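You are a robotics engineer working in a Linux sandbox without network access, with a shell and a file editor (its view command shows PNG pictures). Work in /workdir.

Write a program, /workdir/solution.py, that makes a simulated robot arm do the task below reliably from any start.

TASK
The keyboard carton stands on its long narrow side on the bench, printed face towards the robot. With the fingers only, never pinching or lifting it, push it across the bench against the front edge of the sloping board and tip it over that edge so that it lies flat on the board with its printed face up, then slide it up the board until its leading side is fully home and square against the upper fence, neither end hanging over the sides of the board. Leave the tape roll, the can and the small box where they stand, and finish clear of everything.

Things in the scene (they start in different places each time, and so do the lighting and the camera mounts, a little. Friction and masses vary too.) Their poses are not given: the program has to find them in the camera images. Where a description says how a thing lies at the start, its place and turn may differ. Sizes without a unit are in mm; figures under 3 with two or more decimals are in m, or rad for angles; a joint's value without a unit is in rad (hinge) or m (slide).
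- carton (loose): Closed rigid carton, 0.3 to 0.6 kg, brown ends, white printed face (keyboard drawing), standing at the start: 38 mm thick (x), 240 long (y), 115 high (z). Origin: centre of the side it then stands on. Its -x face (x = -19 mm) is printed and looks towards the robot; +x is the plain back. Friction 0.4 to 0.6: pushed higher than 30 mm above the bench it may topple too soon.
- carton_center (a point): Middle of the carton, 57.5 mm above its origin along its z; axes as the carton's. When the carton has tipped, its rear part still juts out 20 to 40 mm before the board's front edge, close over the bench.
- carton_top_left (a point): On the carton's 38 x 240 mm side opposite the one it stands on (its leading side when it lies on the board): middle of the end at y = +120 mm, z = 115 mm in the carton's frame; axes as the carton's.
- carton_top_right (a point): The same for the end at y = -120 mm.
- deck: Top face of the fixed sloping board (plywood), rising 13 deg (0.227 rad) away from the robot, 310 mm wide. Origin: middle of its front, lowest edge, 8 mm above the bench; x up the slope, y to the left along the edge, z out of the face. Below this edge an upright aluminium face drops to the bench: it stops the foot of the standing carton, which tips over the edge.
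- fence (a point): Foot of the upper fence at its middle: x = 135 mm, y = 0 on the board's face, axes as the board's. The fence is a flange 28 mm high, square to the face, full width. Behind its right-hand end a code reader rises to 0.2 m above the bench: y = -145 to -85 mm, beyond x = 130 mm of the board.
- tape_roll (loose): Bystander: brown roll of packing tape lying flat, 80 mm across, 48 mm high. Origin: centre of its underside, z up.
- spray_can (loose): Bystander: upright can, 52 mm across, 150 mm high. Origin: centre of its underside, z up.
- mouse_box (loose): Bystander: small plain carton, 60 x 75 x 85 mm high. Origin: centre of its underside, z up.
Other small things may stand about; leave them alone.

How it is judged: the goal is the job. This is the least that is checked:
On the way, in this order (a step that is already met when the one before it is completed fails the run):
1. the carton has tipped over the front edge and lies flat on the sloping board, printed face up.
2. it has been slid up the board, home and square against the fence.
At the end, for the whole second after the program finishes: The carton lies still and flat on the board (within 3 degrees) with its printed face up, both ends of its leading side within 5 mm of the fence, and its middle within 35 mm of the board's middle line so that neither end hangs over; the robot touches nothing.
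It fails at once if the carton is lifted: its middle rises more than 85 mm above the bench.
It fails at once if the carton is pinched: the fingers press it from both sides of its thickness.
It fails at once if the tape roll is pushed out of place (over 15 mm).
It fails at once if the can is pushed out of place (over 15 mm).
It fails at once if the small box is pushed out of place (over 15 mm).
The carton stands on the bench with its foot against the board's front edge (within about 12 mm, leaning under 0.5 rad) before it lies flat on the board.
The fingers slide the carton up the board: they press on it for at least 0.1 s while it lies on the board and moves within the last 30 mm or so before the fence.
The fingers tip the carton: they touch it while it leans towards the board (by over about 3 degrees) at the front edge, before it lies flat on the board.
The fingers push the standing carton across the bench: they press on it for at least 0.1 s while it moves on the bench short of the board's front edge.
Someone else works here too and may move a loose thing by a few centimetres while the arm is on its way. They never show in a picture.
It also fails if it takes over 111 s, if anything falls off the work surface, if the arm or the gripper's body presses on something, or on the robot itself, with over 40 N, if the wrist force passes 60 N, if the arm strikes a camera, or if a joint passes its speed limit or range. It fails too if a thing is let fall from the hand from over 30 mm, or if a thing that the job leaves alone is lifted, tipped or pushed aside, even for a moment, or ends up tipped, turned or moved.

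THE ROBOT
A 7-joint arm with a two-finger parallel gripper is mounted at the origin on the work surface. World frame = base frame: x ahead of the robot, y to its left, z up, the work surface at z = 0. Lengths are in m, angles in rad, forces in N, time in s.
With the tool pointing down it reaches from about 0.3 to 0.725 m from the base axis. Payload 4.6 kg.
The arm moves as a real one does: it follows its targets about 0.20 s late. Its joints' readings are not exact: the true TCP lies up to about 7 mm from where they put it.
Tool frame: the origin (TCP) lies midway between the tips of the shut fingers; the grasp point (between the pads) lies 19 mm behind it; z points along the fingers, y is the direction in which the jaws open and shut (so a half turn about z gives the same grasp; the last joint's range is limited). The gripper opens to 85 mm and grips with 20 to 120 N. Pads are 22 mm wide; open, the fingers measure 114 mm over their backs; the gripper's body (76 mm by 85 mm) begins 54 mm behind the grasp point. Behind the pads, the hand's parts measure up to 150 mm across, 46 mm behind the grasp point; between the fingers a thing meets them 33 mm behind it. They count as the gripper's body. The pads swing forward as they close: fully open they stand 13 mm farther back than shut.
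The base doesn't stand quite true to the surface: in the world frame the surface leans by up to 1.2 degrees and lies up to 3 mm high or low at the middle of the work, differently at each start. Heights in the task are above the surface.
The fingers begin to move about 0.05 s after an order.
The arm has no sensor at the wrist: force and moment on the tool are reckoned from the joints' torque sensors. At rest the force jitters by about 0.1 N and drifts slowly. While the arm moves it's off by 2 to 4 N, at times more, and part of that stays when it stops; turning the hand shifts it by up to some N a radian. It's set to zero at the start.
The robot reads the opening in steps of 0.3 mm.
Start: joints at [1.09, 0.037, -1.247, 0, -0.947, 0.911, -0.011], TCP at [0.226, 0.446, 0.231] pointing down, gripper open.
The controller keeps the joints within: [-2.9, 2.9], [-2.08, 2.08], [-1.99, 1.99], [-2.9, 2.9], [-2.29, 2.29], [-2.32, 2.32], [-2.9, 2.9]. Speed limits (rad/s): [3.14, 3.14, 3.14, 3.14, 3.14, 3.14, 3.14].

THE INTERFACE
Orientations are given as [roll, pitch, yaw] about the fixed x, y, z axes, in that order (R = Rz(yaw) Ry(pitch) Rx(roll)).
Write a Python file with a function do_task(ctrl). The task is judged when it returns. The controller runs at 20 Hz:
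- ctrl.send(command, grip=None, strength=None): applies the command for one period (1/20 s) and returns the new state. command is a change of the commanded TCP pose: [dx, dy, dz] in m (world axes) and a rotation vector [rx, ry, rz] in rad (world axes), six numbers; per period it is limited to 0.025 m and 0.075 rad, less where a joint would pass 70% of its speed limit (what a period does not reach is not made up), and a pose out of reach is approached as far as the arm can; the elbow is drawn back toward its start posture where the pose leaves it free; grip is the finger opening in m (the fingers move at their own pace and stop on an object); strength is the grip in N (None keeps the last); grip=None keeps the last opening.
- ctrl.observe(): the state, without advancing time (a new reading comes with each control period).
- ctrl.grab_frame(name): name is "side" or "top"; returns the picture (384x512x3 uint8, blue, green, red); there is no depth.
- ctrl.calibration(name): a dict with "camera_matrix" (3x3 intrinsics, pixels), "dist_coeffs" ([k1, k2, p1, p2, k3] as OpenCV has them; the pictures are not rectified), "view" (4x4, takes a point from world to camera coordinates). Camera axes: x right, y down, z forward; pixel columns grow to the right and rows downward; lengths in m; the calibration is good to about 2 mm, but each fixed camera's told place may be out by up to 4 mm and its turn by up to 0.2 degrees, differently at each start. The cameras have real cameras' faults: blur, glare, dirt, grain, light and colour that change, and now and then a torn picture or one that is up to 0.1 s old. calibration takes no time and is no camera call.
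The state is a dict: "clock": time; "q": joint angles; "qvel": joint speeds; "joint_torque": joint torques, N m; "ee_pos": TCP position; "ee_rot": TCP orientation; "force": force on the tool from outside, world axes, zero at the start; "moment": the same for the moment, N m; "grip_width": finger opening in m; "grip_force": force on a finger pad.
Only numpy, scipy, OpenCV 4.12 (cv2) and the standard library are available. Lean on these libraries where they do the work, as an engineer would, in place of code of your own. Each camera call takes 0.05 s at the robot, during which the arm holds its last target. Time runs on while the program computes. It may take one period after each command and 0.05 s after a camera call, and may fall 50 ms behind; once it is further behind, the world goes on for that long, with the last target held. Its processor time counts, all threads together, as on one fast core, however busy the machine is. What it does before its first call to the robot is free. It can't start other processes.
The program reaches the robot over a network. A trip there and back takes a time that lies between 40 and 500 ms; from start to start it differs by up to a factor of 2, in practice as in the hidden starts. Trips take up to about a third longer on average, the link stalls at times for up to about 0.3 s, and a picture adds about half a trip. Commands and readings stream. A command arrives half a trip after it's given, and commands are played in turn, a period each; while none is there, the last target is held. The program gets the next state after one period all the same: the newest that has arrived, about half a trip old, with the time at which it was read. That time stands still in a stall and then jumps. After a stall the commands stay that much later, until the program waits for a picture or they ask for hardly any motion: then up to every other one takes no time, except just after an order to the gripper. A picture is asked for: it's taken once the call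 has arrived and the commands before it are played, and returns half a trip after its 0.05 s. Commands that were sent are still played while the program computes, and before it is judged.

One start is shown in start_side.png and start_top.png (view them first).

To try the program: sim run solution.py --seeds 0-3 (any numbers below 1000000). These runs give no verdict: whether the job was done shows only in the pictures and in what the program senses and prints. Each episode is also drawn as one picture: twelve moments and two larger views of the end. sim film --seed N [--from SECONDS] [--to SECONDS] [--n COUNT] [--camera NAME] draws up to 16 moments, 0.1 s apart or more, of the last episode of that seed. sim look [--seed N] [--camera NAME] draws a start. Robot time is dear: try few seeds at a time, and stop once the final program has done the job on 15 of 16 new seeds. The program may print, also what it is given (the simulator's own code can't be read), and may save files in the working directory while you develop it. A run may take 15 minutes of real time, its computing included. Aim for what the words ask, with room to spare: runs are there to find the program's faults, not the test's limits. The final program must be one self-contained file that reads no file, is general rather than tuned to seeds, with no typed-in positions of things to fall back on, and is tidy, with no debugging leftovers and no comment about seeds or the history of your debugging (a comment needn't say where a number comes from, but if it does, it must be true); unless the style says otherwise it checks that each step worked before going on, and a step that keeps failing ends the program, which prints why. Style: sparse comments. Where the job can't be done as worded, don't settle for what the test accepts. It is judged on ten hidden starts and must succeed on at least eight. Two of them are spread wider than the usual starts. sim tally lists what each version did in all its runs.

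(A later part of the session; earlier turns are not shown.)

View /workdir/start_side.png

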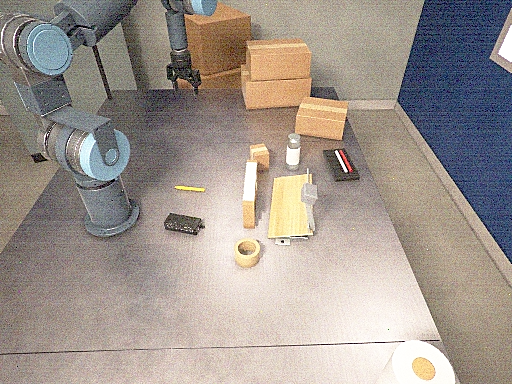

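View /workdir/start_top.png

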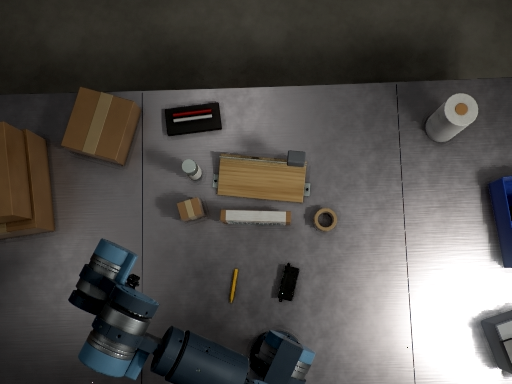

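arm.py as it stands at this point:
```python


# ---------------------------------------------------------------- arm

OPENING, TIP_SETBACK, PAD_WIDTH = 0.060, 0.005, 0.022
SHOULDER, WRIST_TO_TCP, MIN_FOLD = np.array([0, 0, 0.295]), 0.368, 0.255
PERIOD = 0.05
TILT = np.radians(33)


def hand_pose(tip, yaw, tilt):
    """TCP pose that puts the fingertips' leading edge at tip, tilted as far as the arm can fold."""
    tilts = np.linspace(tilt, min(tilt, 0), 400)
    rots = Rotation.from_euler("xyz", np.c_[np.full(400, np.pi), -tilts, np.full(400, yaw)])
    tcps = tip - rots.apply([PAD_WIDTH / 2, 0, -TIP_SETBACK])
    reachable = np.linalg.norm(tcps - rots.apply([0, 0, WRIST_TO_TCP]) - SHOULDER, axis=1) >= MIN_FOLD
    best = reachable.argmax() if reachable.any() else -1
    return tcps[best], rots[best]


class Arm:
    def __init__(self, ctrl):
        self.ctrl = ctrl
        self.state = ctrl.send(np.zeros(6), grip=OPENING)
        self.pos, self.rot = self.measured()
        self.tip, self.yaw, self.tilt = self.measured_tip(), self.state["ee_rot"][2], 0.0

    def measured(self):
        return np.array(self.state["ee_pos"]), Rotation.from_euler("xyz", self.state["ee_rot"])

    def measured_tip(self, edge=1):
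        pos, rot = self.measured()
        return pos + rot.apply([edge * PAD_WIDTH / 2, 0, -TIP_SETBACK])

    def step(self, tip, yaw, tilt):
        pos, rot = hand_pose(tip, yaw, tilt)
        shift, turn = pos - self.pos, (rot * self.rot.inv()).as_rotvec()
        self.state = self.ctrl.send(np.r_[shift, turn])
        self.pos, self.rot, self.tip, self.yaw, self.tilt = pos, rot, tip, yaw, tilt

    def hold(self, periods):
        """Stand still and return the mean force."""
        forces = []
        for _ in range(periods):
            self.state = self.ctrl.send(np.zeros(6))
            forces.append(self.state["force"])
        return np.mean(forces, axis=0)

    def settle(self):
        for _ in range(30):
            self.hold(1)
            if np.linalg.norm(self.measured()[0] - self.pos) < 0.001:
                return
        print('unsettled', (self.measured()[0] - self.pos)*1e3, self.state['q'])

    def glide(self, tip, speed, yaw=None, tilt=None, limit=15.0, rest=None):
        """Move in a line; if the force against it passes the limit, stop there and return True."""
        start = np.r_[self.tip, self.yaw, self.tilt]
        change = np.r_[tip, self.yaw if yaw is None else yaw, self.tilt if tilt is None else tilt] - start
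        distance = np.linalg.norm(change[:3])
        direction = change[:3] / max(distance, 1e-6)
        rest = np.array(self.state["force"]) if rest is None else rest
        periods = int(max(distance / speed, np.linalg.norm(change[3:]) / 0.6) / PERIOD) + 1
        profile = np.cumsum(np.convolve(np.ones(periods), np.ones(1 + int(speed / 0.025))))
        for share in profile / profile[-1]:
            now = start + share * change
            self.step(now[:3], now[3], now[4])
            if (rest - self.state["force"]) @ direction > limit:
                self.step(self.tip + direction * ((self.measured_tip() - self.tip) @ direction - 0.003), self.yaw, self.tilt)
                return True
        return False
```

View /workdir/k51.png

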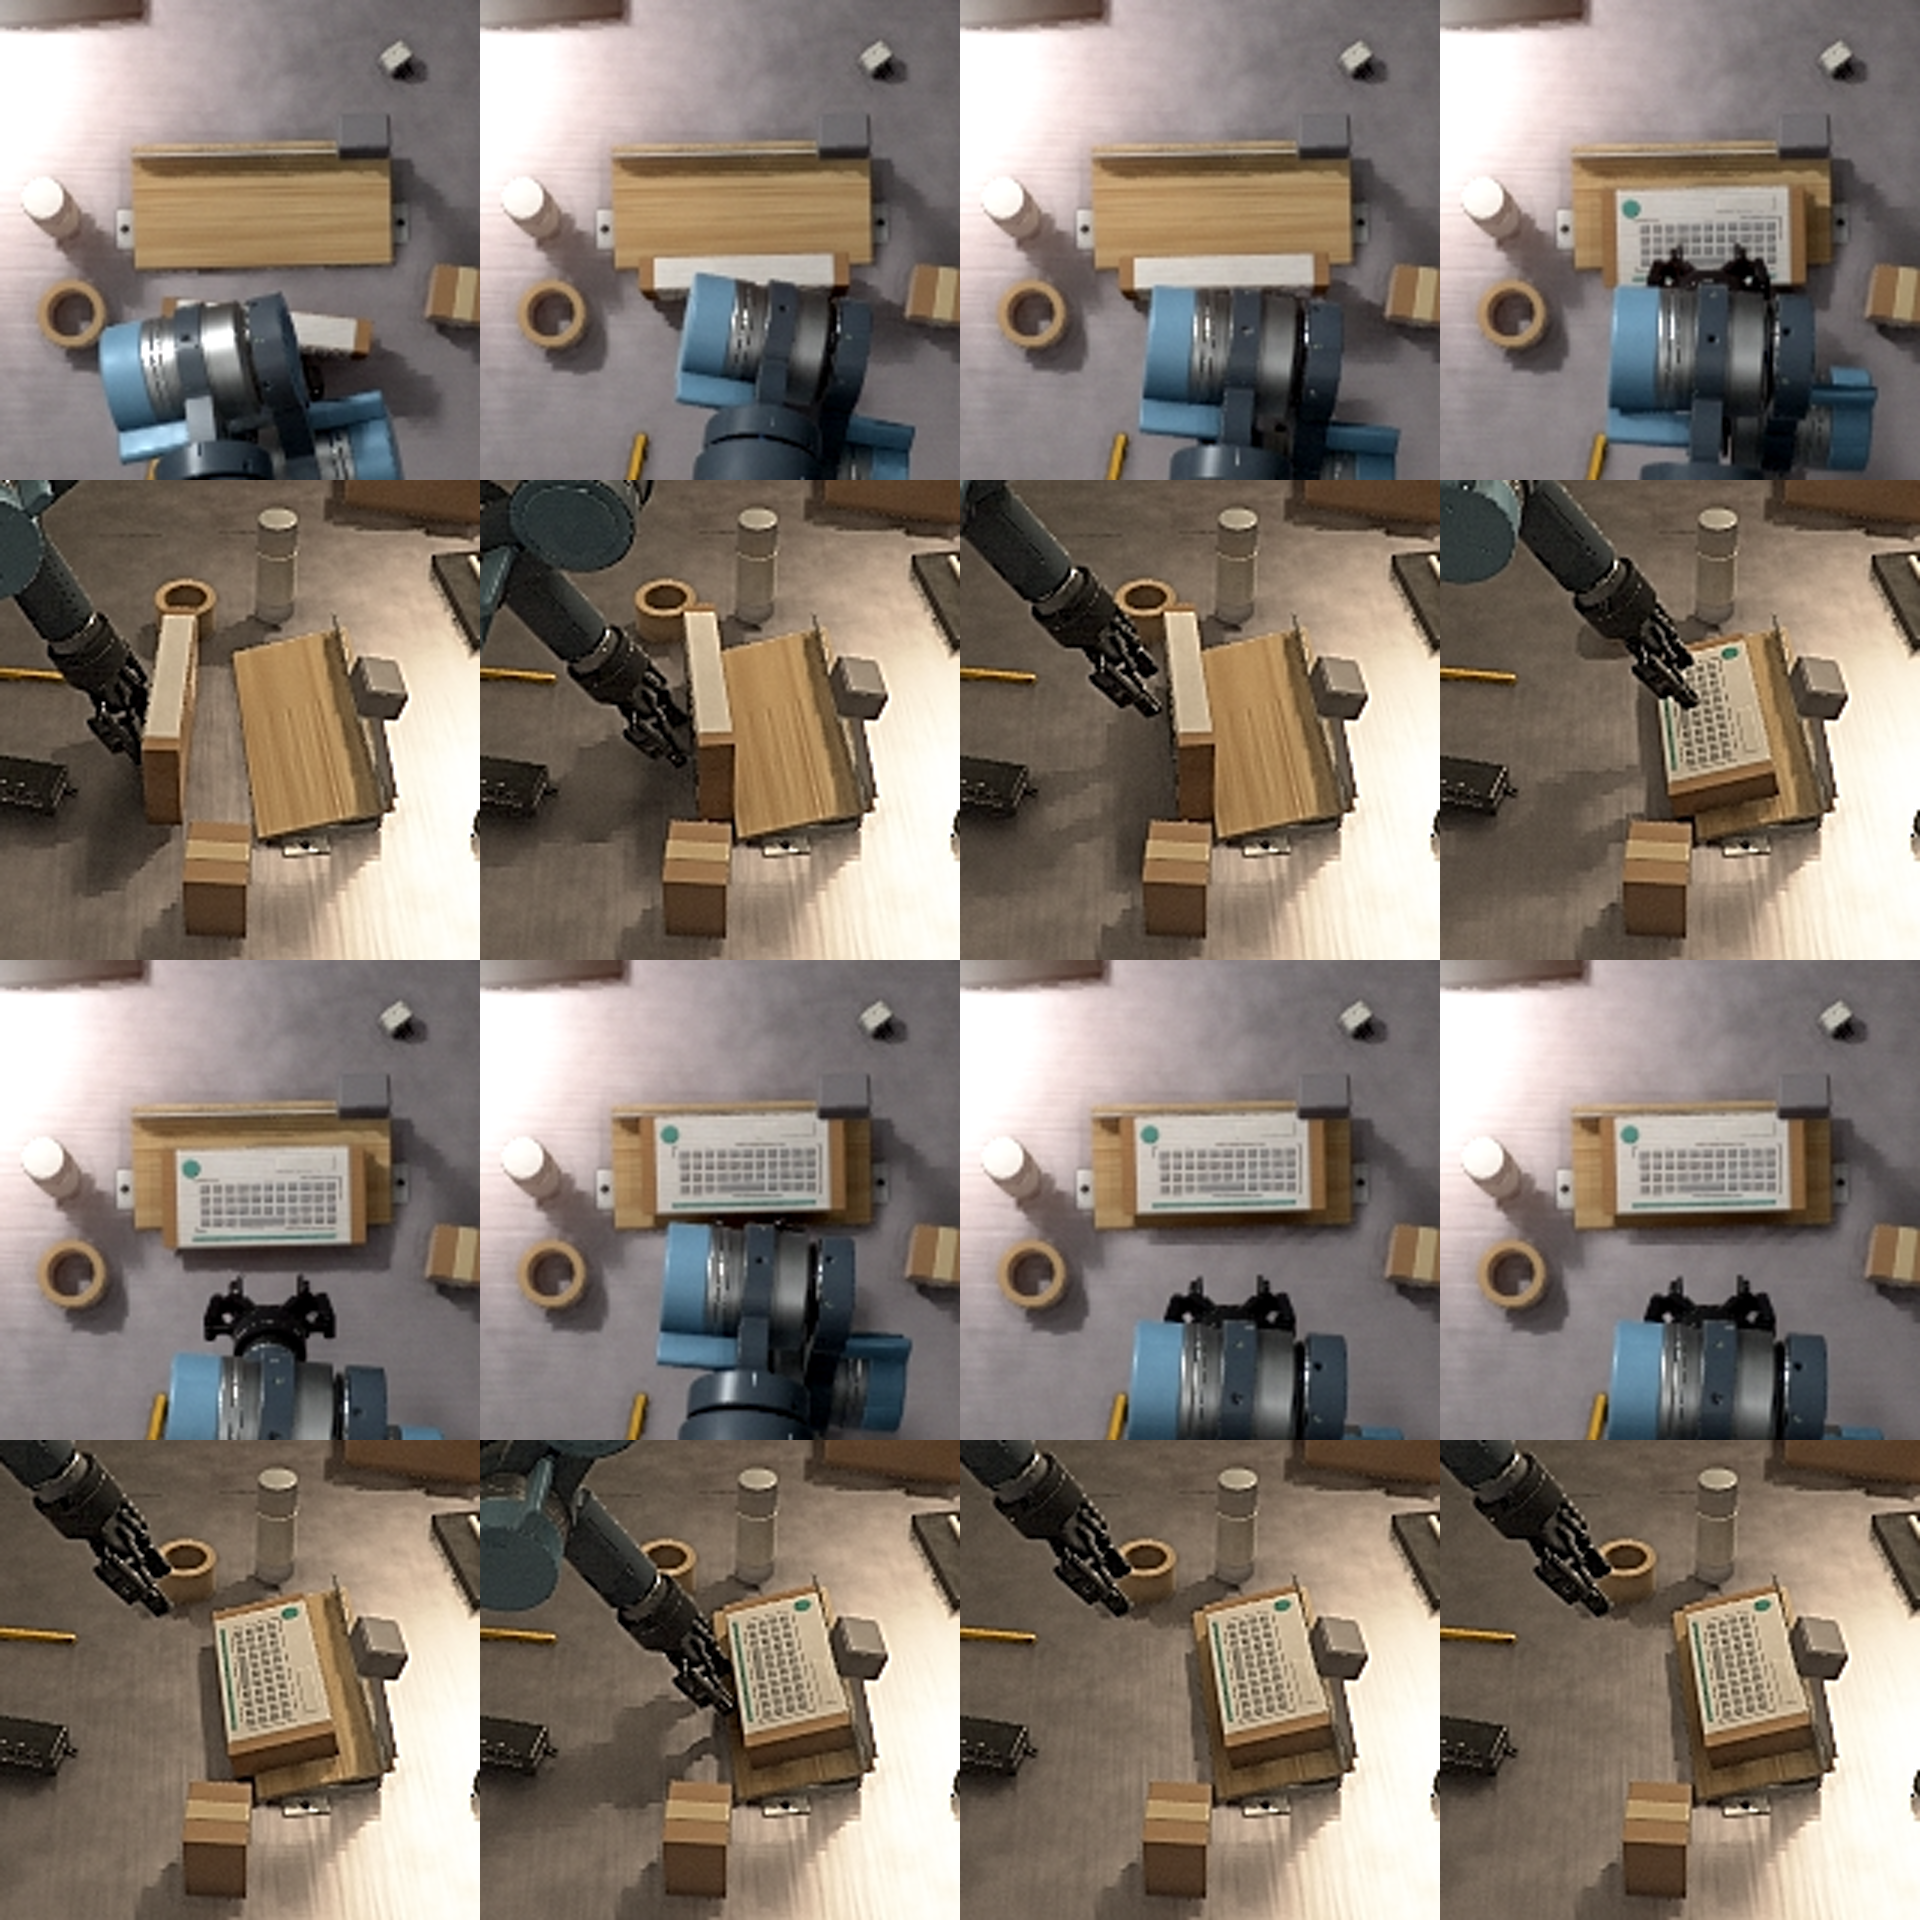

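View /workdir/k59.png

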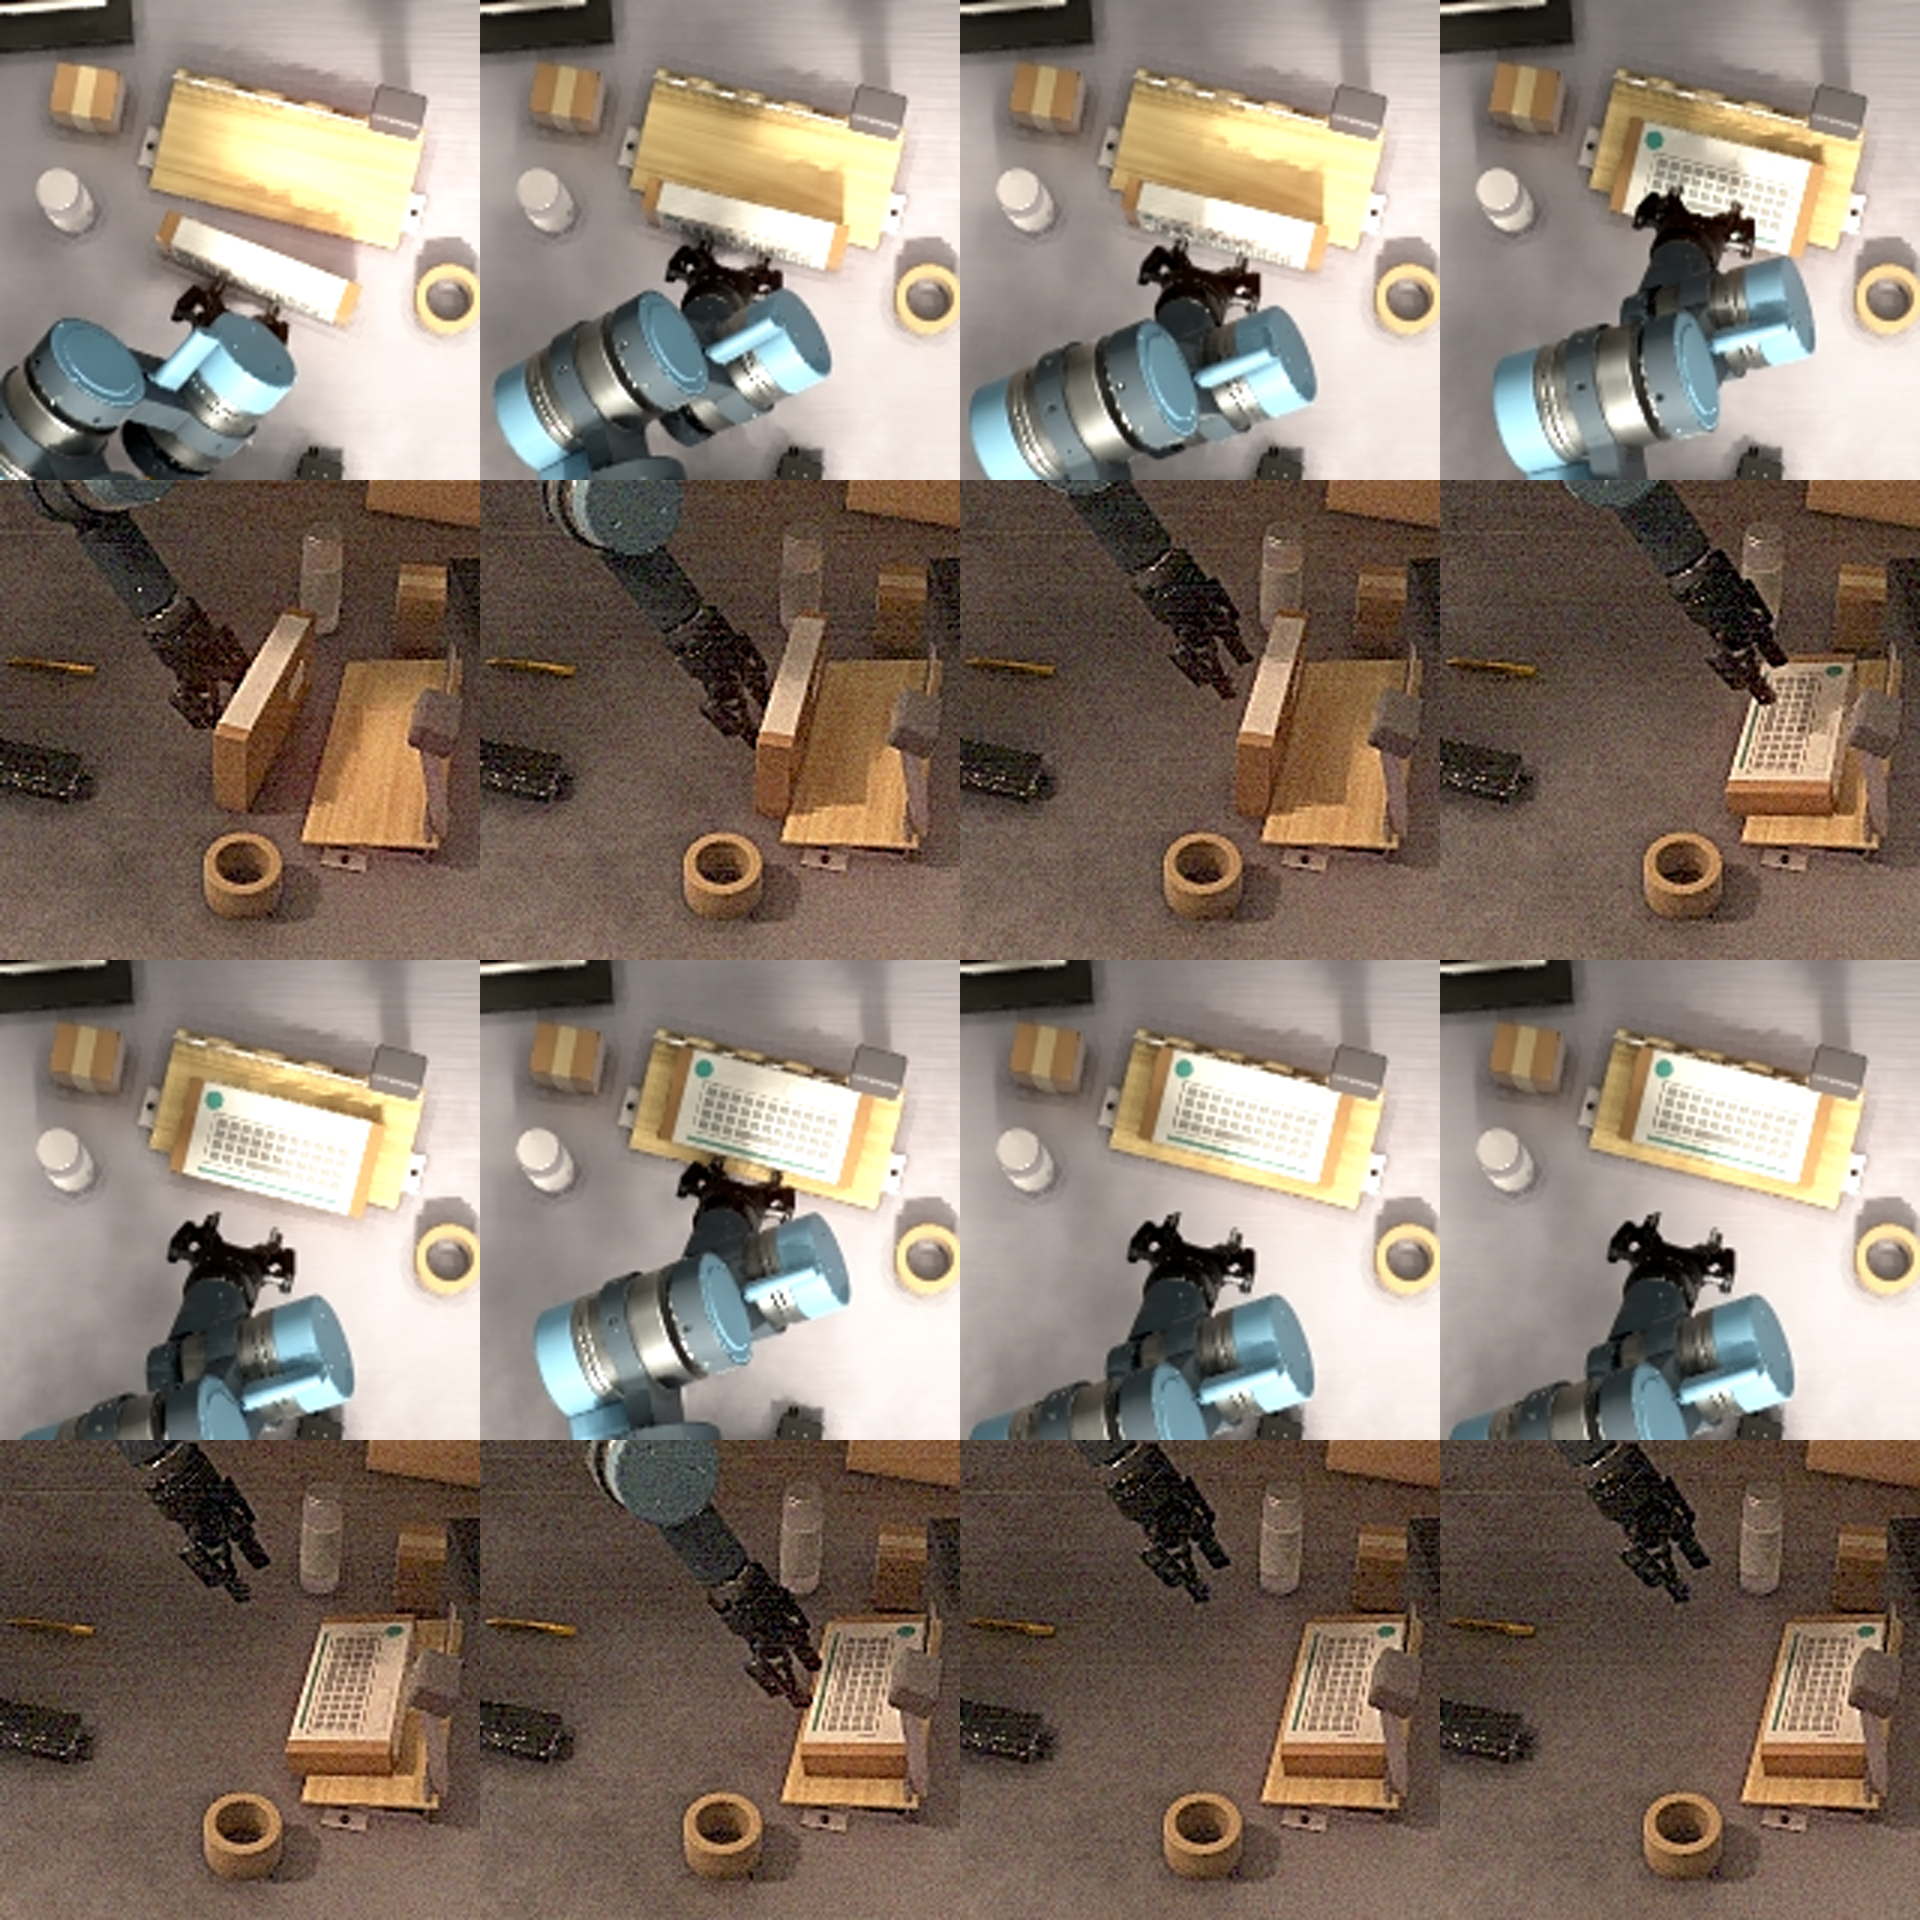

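```bash
cd /workdir; cat > rest.py <<'E'


class Scene:
    """Finds the board once; gives the carton's pose relative to it."""
    MIN_SCORE = 0.25

    def __init__(self, ctrl):
        self.cameras = [Camera(ctrl, name) for name in ("top", "side")]
        self.side = self.cameras[1]
        self.upright = carton_outline(THICK, lambda points: points + [0, 0, HEIGHT])
        self.board = self.side_reference = None

    def shoot(self):
        for camera in self.cameras:
            camera.shoot(3)

    def find_board(self):
        outline = board_outline()
        pose, score = fit(self.cameras, outline, *WORKSPACE)
        if score < self.MIN_SCORE:
            return False
        # Each camera's mount is a little off: make them agree on the board.
        views = [fit([camera], outline, pose, (0.016, 0.016, 0))[0] for camera in self.cameras]
        self.board = np.average(views, axis=0, weights=(0.6, 0.4))
        for camera, view in zip(self.cameras, views):
            camera.shift_world((view - self.board)[:2])
        return True

    def _around(self, x):
        return np.r_[to_world(self.board, [x, 0, 0])[:2], self.board[2]]

    def _standing(self):
        pose, score = fit(self.cameras, self.upright, self._around(-0.10), (0.09, 0.11, 0.6))
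        self.side_reference = fit([self.side], self.upright, pose, (0.016, 0.016, 0.06))[0]
        return relative(pose, self.board), score

    def _lying(self):
        """The pose's x is that of the carton's middle, measured up the slope."""
        middle, pose = HEIGHT / 2, self._around(0.04)
        for reach in ((0.06, 0.08, 0.36), (0.008, 0.008, 0)):
            level_x = on_slope([middle, 0, THICK])[0]
            outline = carton_outline(HEIGHT, lambda points: on_slope(points + [middle, 0, THICK]) - [level_x, 0, 0])
            pose, score = fit(self.cameras, outline, pose, reach)
            x, y, yaw = relative(pose, self.board)
            middle += (x - level_x) / np.cos(SLOPE)
        return np.array([middle, y, yaw]), score

    def find_carton(self):
        """Returns "standing", "lying" or "unseen", and the pose."""
        fits = {"standing": self._standing(), "lying": self._lying()}
        posture = max(fits, key=lambda name: fits[name][1])
        pose, score = fits[posture]
        return (posture if score >= self.MIN_SCORE else "unseen"), pose

    def carton_moved(self):
        """Quick check on the standing carton from the side, where the arm doesn't hide it."""
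        self.side.shoot(2)
        pose, _ = fit([self.side], self.upright, self.side_reference, (0.056, 0.056, 0.3))
        return bool(np.any(np.abs(pose - self.side_reference) > (0.005, 0.008, 0.05)))


# ---------------------------------------------------------------- arm

OPENING, PAD_WIDTH = 0.060, 0.022
TIP = np.array([PAD_WIDTH / 2, 0, -0.005])  # the fingertips' leading edge in the tool frame, at OPENING
SHOULDER, WRIST_TO_TCP = np.array([0, 0, 0.295]), 0.368
MIN_FOLD = 0.255  # the joint limits keep the wrist almost this far from the shoulder
PERIOD, TURN_SPEED, CREEP = 0.05, 0.5, 0.003


def hand_rotation(yaw, tilt):
    return Rotation.from_euler("xyz", np.stack(np.broadcast_arrays(np.pi, -tilt, yaw), axis=-1))


def reachable_tilt(tip, yaw, wanted):
    tilts = np.linspace(wanted, 0, 400)
    wrists = tip - hand_rotation(yaw, tilts).apply(TIP + [0, 0, WRIST_TO_TCP])
    return tilts[np.linalg.norm(wrists - SHOULDER, axis=1) >= MIN_FOLD].max(initial=0.0)


class Arm:
    """Moves the fingertips' leading edge, with the hand leaning back from it by the tilt."""

    def __init__(self, ctrl):
        self.ctrl = ctrl
        self.state = ctrl.send(np.zeros(6), grip=OPENING)
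        self.pos, self.rot = self.measured()
        self.tip, self.yaw, self.tilt = self.measured_tip(), self.state["ee_rot"][2], 0.0

    def measured(self):
        return np.array(self.state["ee_pos"]), Rotation.from_euler("xyz", self.state["ee_rot"])

    def measured_tip(self):
        pos, rot = self.measured()
        return pos + rot.apply(TIP)

    def step(self, tip, yaw, tilt):
        rot = hand_rotation(yaw, reachable_tilt(tip, yaw, tilt))
        pos = tip - rot.apply(TIP)
        self.state = self.ctrl.send(np.r_[pos - self.pos, (rot * self.rot.inv()).as_rotvec()])
        self.pos, self.rot, self.tip, self.yaw, self.tilt = pos, rot, tip, yaw, tilt

    def hold(self, periods):
        """Stand still and return the mean force."""
        forces = []
        for _ in range(periods):
            self.state = self.ctrl.send(np.zeros(6))
            forces.append(self.state["force"])
        return np.mean(forces, axis=0)

    def glide(self, tip, speed, yaw=None, tilt=None, limit=18.0, rest=0.0):
        """Move in a line. If the force against it passes the limit, ease off and return where that was."""
        yaw = self.yaw if yaw is None else yaw
        tilt = reachable_tilt(tip, yaw, self.tilt if tilt is None else tilt)
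        start = np.r_[self.tip, self.yaw, self.tilt]
        change = np.r_[tip, yaw, tilt] - start
        distance = np.linalg.norm(change[:3])
        direction = change[:3] / max(distance, 1e-6)
        periods = int(max(distance / speed, np.linalg.norm(change[3:]) / TURN_SPEED) / PERIOD) + 1
        profile = np.cumsum(np.convolve(np.ones(periods), np.ones(1 + int(speed / 0.025))))
        for share in profile / profile[-1]:
            now, clock = start + share * change, self.state["clock"]
            self.step(now[:3], now[3], now[4])
            while speed <= CREEP and self.state["clock"] == clock:  # don't creep on blind in a stall
                self.hold(1)
            if (rest - np.array(self.state["force"])) @ direction > limit:
                contact = self.measured_tip()
                self.step(self.tip + direction * ((contact - self.tip) @ direction - 0.003), self.yaw, self.tilt)
                return contact
        return None

    def move(self, tip, speed, yaw=None, tilt=None):
        if self.glide(tip, speed, yaw, tilt) is not None:
            raise Failure("the hand met something where the way should be free")

    def settle(self):
        """Wait for the arm to arrive, making up any motion the controller dropped."""
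        for _ in range(3):
            for _ in range(30):
                self.hold(1)
                if np.linalg.norm(self.measured()[0] - self.pos) < 0.0012:
                    return
            goal = self.tip
            (self.pos, self.rot), self.tip = self.measured(), self.measured_tip()
            self.move(goal, 0.03)
        raise Failure("the arm cannot reach the pose it needs")


# ---------------------------------------------------------------- task

PUSH_TILT, LOOK_TILT = 0.58, 0.40
PUSH_Z, TIP_Z, LOOK_Z = 0.018, 0.095, 0.21
TIP_ANGLE = 0.58
MAX_STEER = 0.65  # sideways per forward travel, within the pads' friction
HOME_X = FENCE_X - HEIGHT / 2
TRIES, LAST_RETRY_TIME = 3, 88.0


class Job:
    def __init__(self, ctrl):
        self.scene, self.arm = Scene(ctrl), Arm(ctrl)
        self.posture, self.carton = "unseen", None
        self.offset = np.zeros(3)  # where the arm feels the board and bench, less where they were expected
        self.bench_felt = False

    def run(self):
        self.attempt(self.survey, "the board and the standing carton were not found")
        self.look(self.behind_carton(0.055, LOOK_Z), self.heading(self.carton[2]), speed=0.25)
        self.attempt(self.push_to_edge, "the carton did not come to stand against the board's edge")
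        self.attempt(self.tip_over, "the carton did not tip onto the board")
        self.attempt(self.slide_home, "the carton is not home, square and centred at the fence")

    def attempt(self, step, complaint):
        for _ in range(TRIES):
            if step():
                return
            if self.arm.state["clock"] > LAST_RETRY_TIME:
                break
        raise Failure(complaint)

    def require(self, posture):
        if self.posture != posture:
            raise Failure(f"the carton should be {posture} but is {self.posture}")

    def world(self, point):
        return to_world(self.scene.board, self.offset + point)

    def heading(self, yaw=0.0):
        return self.scene.board[2] + yaw

    def behind_carton(self, gap, z):
        return self.world(to_world(self.carton, [-THICK / 2 - gap, 0, z]))

    def survey(self):
        self.scene.shoot()
        if self.scene.find_board():
            self.posture, self.carton = self.scene.find_carton()
        return self.posture == "standing"

    def look(self, tip, yaw=None, speed=0.12):
        self.arm.move(tip, speed, yaw, LOOK_TILT)
        self.arm.settle()
        for _ in range(TRIES):
            self.scene.shoot()
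            self.posture, self.carton = self.scene.find_carton()
            if self.posture != "unseen":
                return
        raise Failure("the carton is no longer seen")

    def withdraw_and_look(self):
        self.arm.move(self.arm.tip + to_world((0, 0, self.arm.yaw), [-0.015, 0, 0.002]), 0.05)
        x, y, _ = to_local(self.scene.board, self.arm.tip)
        self.look(self.world([min(x - 0.02, -0.09), y, LOOK_Z]))

    def feel_bench(self):
        arm = self.arm
        heel = PAD_WIDTH * np.sin(arm.tilt)
        contact = arm.glide(np.r_[arm.tip[:2], heel - 0.02], 0.0018, limit=5.0, rest=arm.hold(6))
        if contact is None:
            raise Failure("the fingers did not find the bench")
        self.offset[2], self.bench_felt = contact[2] - heel, True

    def get_behind_carton(self):
        """Lower the fingers behind the standing carton; False if it is moved meanwhile."""
        arm, yaw = self.arm, self.heading(self.carton[2])
        # Stay closer to the carton where the arm is short of room.
        gap = np.clip(np.linalg.norm(self.behind_carton(0, 0)) - 0.385, 0.024, 0.045)
        arm.move(self.behind_carton(gap, LOOK_Z - 0.02), 0.1, yaw)
        arm.move(self.behind_carton(gap, HEIGHT + 0.025), 0.1)
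        if self.scene.carton_moved():
            return False
        if not self.bench_felt:
            heel = PAD_WIDTH * np.sin(reachable_tilt(self.behind_carton(gap, PUSH_Z), yaw, PUSH_TILT))
            arm.move(self.behind_carton(gap, heel + 0.012), 0.08, tilt=PUSH_TILT)
            arm.settle()
            self.feel_bench()
        arm.move(self.behind_carton(gap, PUSH_Z), 0.08, tilt=PUSH_TILT)
        arm.settle()
        return not self.scene.carton_moved()

    def push(self, place, touch, stop_x, doubt, force):
        """Push from touch (x, y) until the carton is stopped, which is due within doubt of stop_x.

        On the way the carton is squared up and steered towards the board's middle line.
        Returns the fingertips' place at the stop, or None if there was none.
        """
        span = (min(touch[0], stop_x - 0.008), stop_x - 0.004)
        room = MAX_STEER * (span[1] - span[0])
        grip_y = to_local(self.carton, touch)[1]
        end_y = self.carton[1] + grip_y - np.clip(self.carton[1], -room, room)
        rest = self.arm.hold(4)
        for x in sorted([*span, stop_x - doubt, stop_x + doubt + 0.005]):
            y = np.interp(x, span, (touch[1], end_y))
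            yaw = np.interp(x, span, (self.carton[2], 0))
            speed = 0.02 if x <= stop_x - doubt else 0.0022
            contact = self.arm.glide(self.world(place(x, y)), speed, self.heading(yaw), PUSH_TILT, force, rest)
            if contact is not None:
                return contact
        return None

    def push_to_edge(self):
        self.require("standing")
        if not self.get_behind_carton():
            self.withdraw_and_look()
            return False
        touch = to_world(self.carton, [-THICK / 2, 0, 0])
        contact = self.push(lambda x, y: [x, y, PUSH_Z], touch, -THICK, doubt=0.013, force=10.0)
        self.withdraw_and_look()
        self.require("standing")
        x, _, yaw = self.carton
        if contact is None or abs(x + THICK / 2) > 0.008 or abs(yaw) > 0.05:
            return False
        self.offset[0] = to_local(self.scene.board, contact)[0] + THICK
        return True

    def tip_over(self):
        y = self.carton[1]
        self.arm.move(self.world([-THICK - 0.02, y, TIP_Z]), 0.1, self.heading(), PUSH_TILT)
        for angle in np.linspace(0, TIP_ANGLE, 8):
            from_edge = Rotation.from_euler("y", angle).apply([-THICK, y, TIP_Z - EDGE_Z])
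            self.arm.move(self.world(from_edge + [0, 0, EDGE_Z]), 0.024, tilt=PUSH_TILT)
        self.arm.settle()
        self.withdraw_and_look()
        return self.posture == "lying"

    def slide_home(self):
        self.require("lying")

        def place(x, y):
            point = on_slope([x, y, THICK / 2 + 0.001])
            return [point[0], y, max(point[2], PUSH_Z + 0.002)]

        # Pushing from the side it has strayed to keeps the line of force between the fingers.
        grip_y = np.clip(0.7 * self.carton[1], -0.02, 0.02)
        touch = to_world(self.carton, [-HEIGHT / 2, grip_y, 0])
        start = self.world(place(touch[0] - 0.025, touch[1]))
        self.arm.move(start + [0, 0, 0.05], 0.12, self.heading(self.carton[2]), PUSH_TILT)
        self.arm.move(start, 0.07, tilt=PUSH_TILT)
        self.arm.settle()
        contact = self.push(place, touch, FENCE_X - HEIGHT, doubt=0.007, force=14.0)
        self.withdraw_and_look()
        self.require("lying")
        x, y, yaw = self.carton
        return contact is not None and abs(x - HOME_X) < 0.006 and abs(y) < 0.03 and abs(yaw) < 0.035


def do_task(ctrl):
    try:
        Job(ctrl).run()
        print("Done: the carton lies home against the fence.")
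    except Failure as failure:
        print(f"Stopped: {failure}.")
E
sed 's/^CAMERAS = .*/WORKSPACE = (0.55, 0, 0), (0.2, 0.26, 0.72)  # middle and half-size of the search for the board/' vis.py | cat - rest.py > solution.py
cat > hook.py <<'E'

import pickle
np.set_printoptions(precision=1,suppress=True,linewidth=200);U=np.array([1e3,1e3,57.3])
IM=[];J=[]
def wrap(cls,name,fn):
    o=getattr(cls,name)
    def w(s,*a,**k):
        r=o(s,*a,**k);fn(s,r,*a,**k);return r
    setattr(cls,name,w)
def snap(s,r):
    t=[]
    for c in s.cameras:
        p=c.projection@np.r_[s.board[:2],.04,1];x0,y0=(p[:2]/p[2]-[70,55]).astype(int)
        t.append(cv2.resize(LAST[c.name][y0:y0+105,x0:x0+140],None,fx=2,fy=2,interpolation=cv2.INTER_CUBIC))
    IM.append(t)
LAST={};FR=[]
wrap(Scene,'find_board',lambda s,r:print('board',s.board*U))
wrap(Scene,'_standing',lambda s,r:print('t%.0f stand'%J[0].arm.state['clock'],r[0]*U,'%.2f'%r[1],end=' '))
wrap(Scene,'_lying',lambda s,r:print('lie',r[0]*U,'%.2f'%r[1]))
wrap(Scene,'find_carton',snap)
wrap(Scene,'carton_moved',lambda s,r:r and print('MOVED at z',s is None or J[0].arm.tip[2]))
wrap(Job,'push',lambda s,r,place,touch,stop,**k:print('  stop vs expected',None if r is None else '%.1f'%((to_local(s.scene.board,r)-s.offset-place(stop,0))[0]*1e3),'offset',s.offset*1e3))
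wrap(Job,'__init__',lambda s,r,c:J.append(s))
_do=do_task
def do_task(ctrl):
    log=[];J.clear();IM.clear();FR.clear()
    class W:
        def __getattr__(s,n): return getattr(ctrl,n)
        def send(s,c,**k):
            r=ctrl.send(c,**k);log.append((np.array(c),r));return r
        def grab_frame(s,n):
            LAST[n]=ctrl.grab_frame(n);FR.append((n,LAST[n]));return LAST[n]
    _do(W())
    k='%d_%d'%tuple(J[0].scene.board[:2]*1e3)
    cv2.imwrite(f'data/r_{k}.png',np.hstack([IM[0][0]]+[t[0] for t in (IM*4)[-4:]]+[IM[-1][1]]))
    pickle.dump((log,FR,{n:ctrl.calibration(n) for n in LAST}),open(f'data/r_{k}.pkl','wb'))
E
cat > go.sh <<'E'
mkdir -p old; mv data/r_* old/ 2>/dev/null
cat solution.py hook.py $2 > dev.py; sim run dev.py --seeds $1 | grep -v -e drawn -e printed: | sed 's/(forces smoothed.*limit)//'
python3 -c "
import glob,cv2,numpy as np
f=sorted(glob.glob('data/r_*.png'));cv2.imwrite('o.png',np.vstack([cv2.putText(cv2.imread(x),x[7:-4],(3,14),0,.5,(0,0,255),1) for x in f]))"
E
bash go.sh 0-3
```

View /workdir/o.png

```text
seed 0: ran (65.38 s, 0.82 s of it while the program computed)
  peaks : {'wrist_N': 50.21, 'joint_speed': 0.45}
    board [499.7 -10.2 -15.5]
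    t0 stand [-69.1  14.4   5.4] 0.44 lie [ 77.3 -34.6  -1.1] 0.18
    t8 stand [-68.2  14.1   5.2] 0.45 lie [ 77.7 -36.2  -0.7] 0.19
      stop vs expected -1.8 offset [ 0.   0.  -2.2]
    t40 stand [-18.3   6.6   0. ] 0.40 lie [ 79.7 -36.2  -0.2] 0.20
    t52 stand [-14.8   5.1  -0.8] 0.16 lie [39.2  7.4  0. ] 0.34
    Stopped: the arm cannot reach the pose it needs.
seed 1: ran (73.9 s, 0.92 s of it while the program computed)
  peaks : {'wrist_N': 22.31, 'joint_speed': 0.33}
    board [521.   46.   14.8]
    t0 stand [-73.7  -0.6  -2.5] 0.44 lie [ 75.2 -31.9  -1.7] 0.17
    t7 stand [-72.8  -0.5  -2.3] 0.47 lie [ 76.7 -33.7  -1. ] 0.18
      stop vs expected 5.0 offset [ 0.   0.  -2.8]
    t42 stand [-14.6  -1.3   0.2] 0.41 lie [ 76.9 -32.9  -1. ] 0.23
    t53 stand [-24.7 -81.4  -1. ] 0.18 lie [42.  -1.8 -0.7] 0.45
      stop vs expected -1.0 offset [ 5.   0.  -2.8]
    t69 stand [-33.2  76.4  10.3] 0.16 lie [79.9 -0.8 -0.9] 0.48
    Done: the carton lies home against the fence.
seed 2: ran (78.63 s, 0.89 s of it while the program computed)
  peaks : {'wrist_N': 40.02, 'joint_speed': 0.48}
    board [564.5 -10.8 -13.3]
    t0 stand [-72.5   7.6  -9.9] 0.47 lie [ 73.8 -35.   -0.7] 0.18
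    t8 stand [-72.5   7.6  -9.9] 0.47 lie [ 74.2 -34.4  -0.5] 0.18
      stop vs expected -5.8 offset [ 0.   0.  -5.5]
    t44 stand [-19.8  -2.1  -0.7] 0.43 lie [80.8 30.1 -0.5] 0.19
    t56 stand [-14.2  -6.    0.2] 0.18 lie [40.4 -1.9  0.2] 0.37
      stop vs expected -0.4 offset [-5.8  0.  -5.5]
    t73 stand [ -8.2 -31.2   2.3] 0.16 lie [80.8 -1.1 -0.2] 0.36
    Done: the carton lies home against the fence.
seed 3: ran (76.2 s, 0.93 s of it while the program computed)
  peaks : {'wrist_N': 30.17, 'joint_speed': 0.4}
    board [512.5  14.4   2.8]
    t0 stand [-79.5  -2.1  -8.1] 0.50 lie [ 59.4 -33.   -0.5] 0.20
    t7 stand [-79.5  -2.1  -8.1] 0.50 lie [ 59.4 -33.   -0.2] 0.21
      stop vs expected -0.1 offset [  0.    0.  -10.7]
    t44 stand [-18.9  -1.   -0.2] 0.49 lie [77.9 30.7 -0.2] 0.25
    t55 stand [-13.6  -1.2  -0.9] 0.22 lie [41.  -0.9 -0.5] 0.45
      stop vs expected 0.4 offset [ -0.1   0.  -10.7]
    t71 stand [-14.7 -25.2   0.8] 0.19 lie [78.6 -0.8 -0.7] 0.44
    Done: the carton lies home against the fence.
4 run
```

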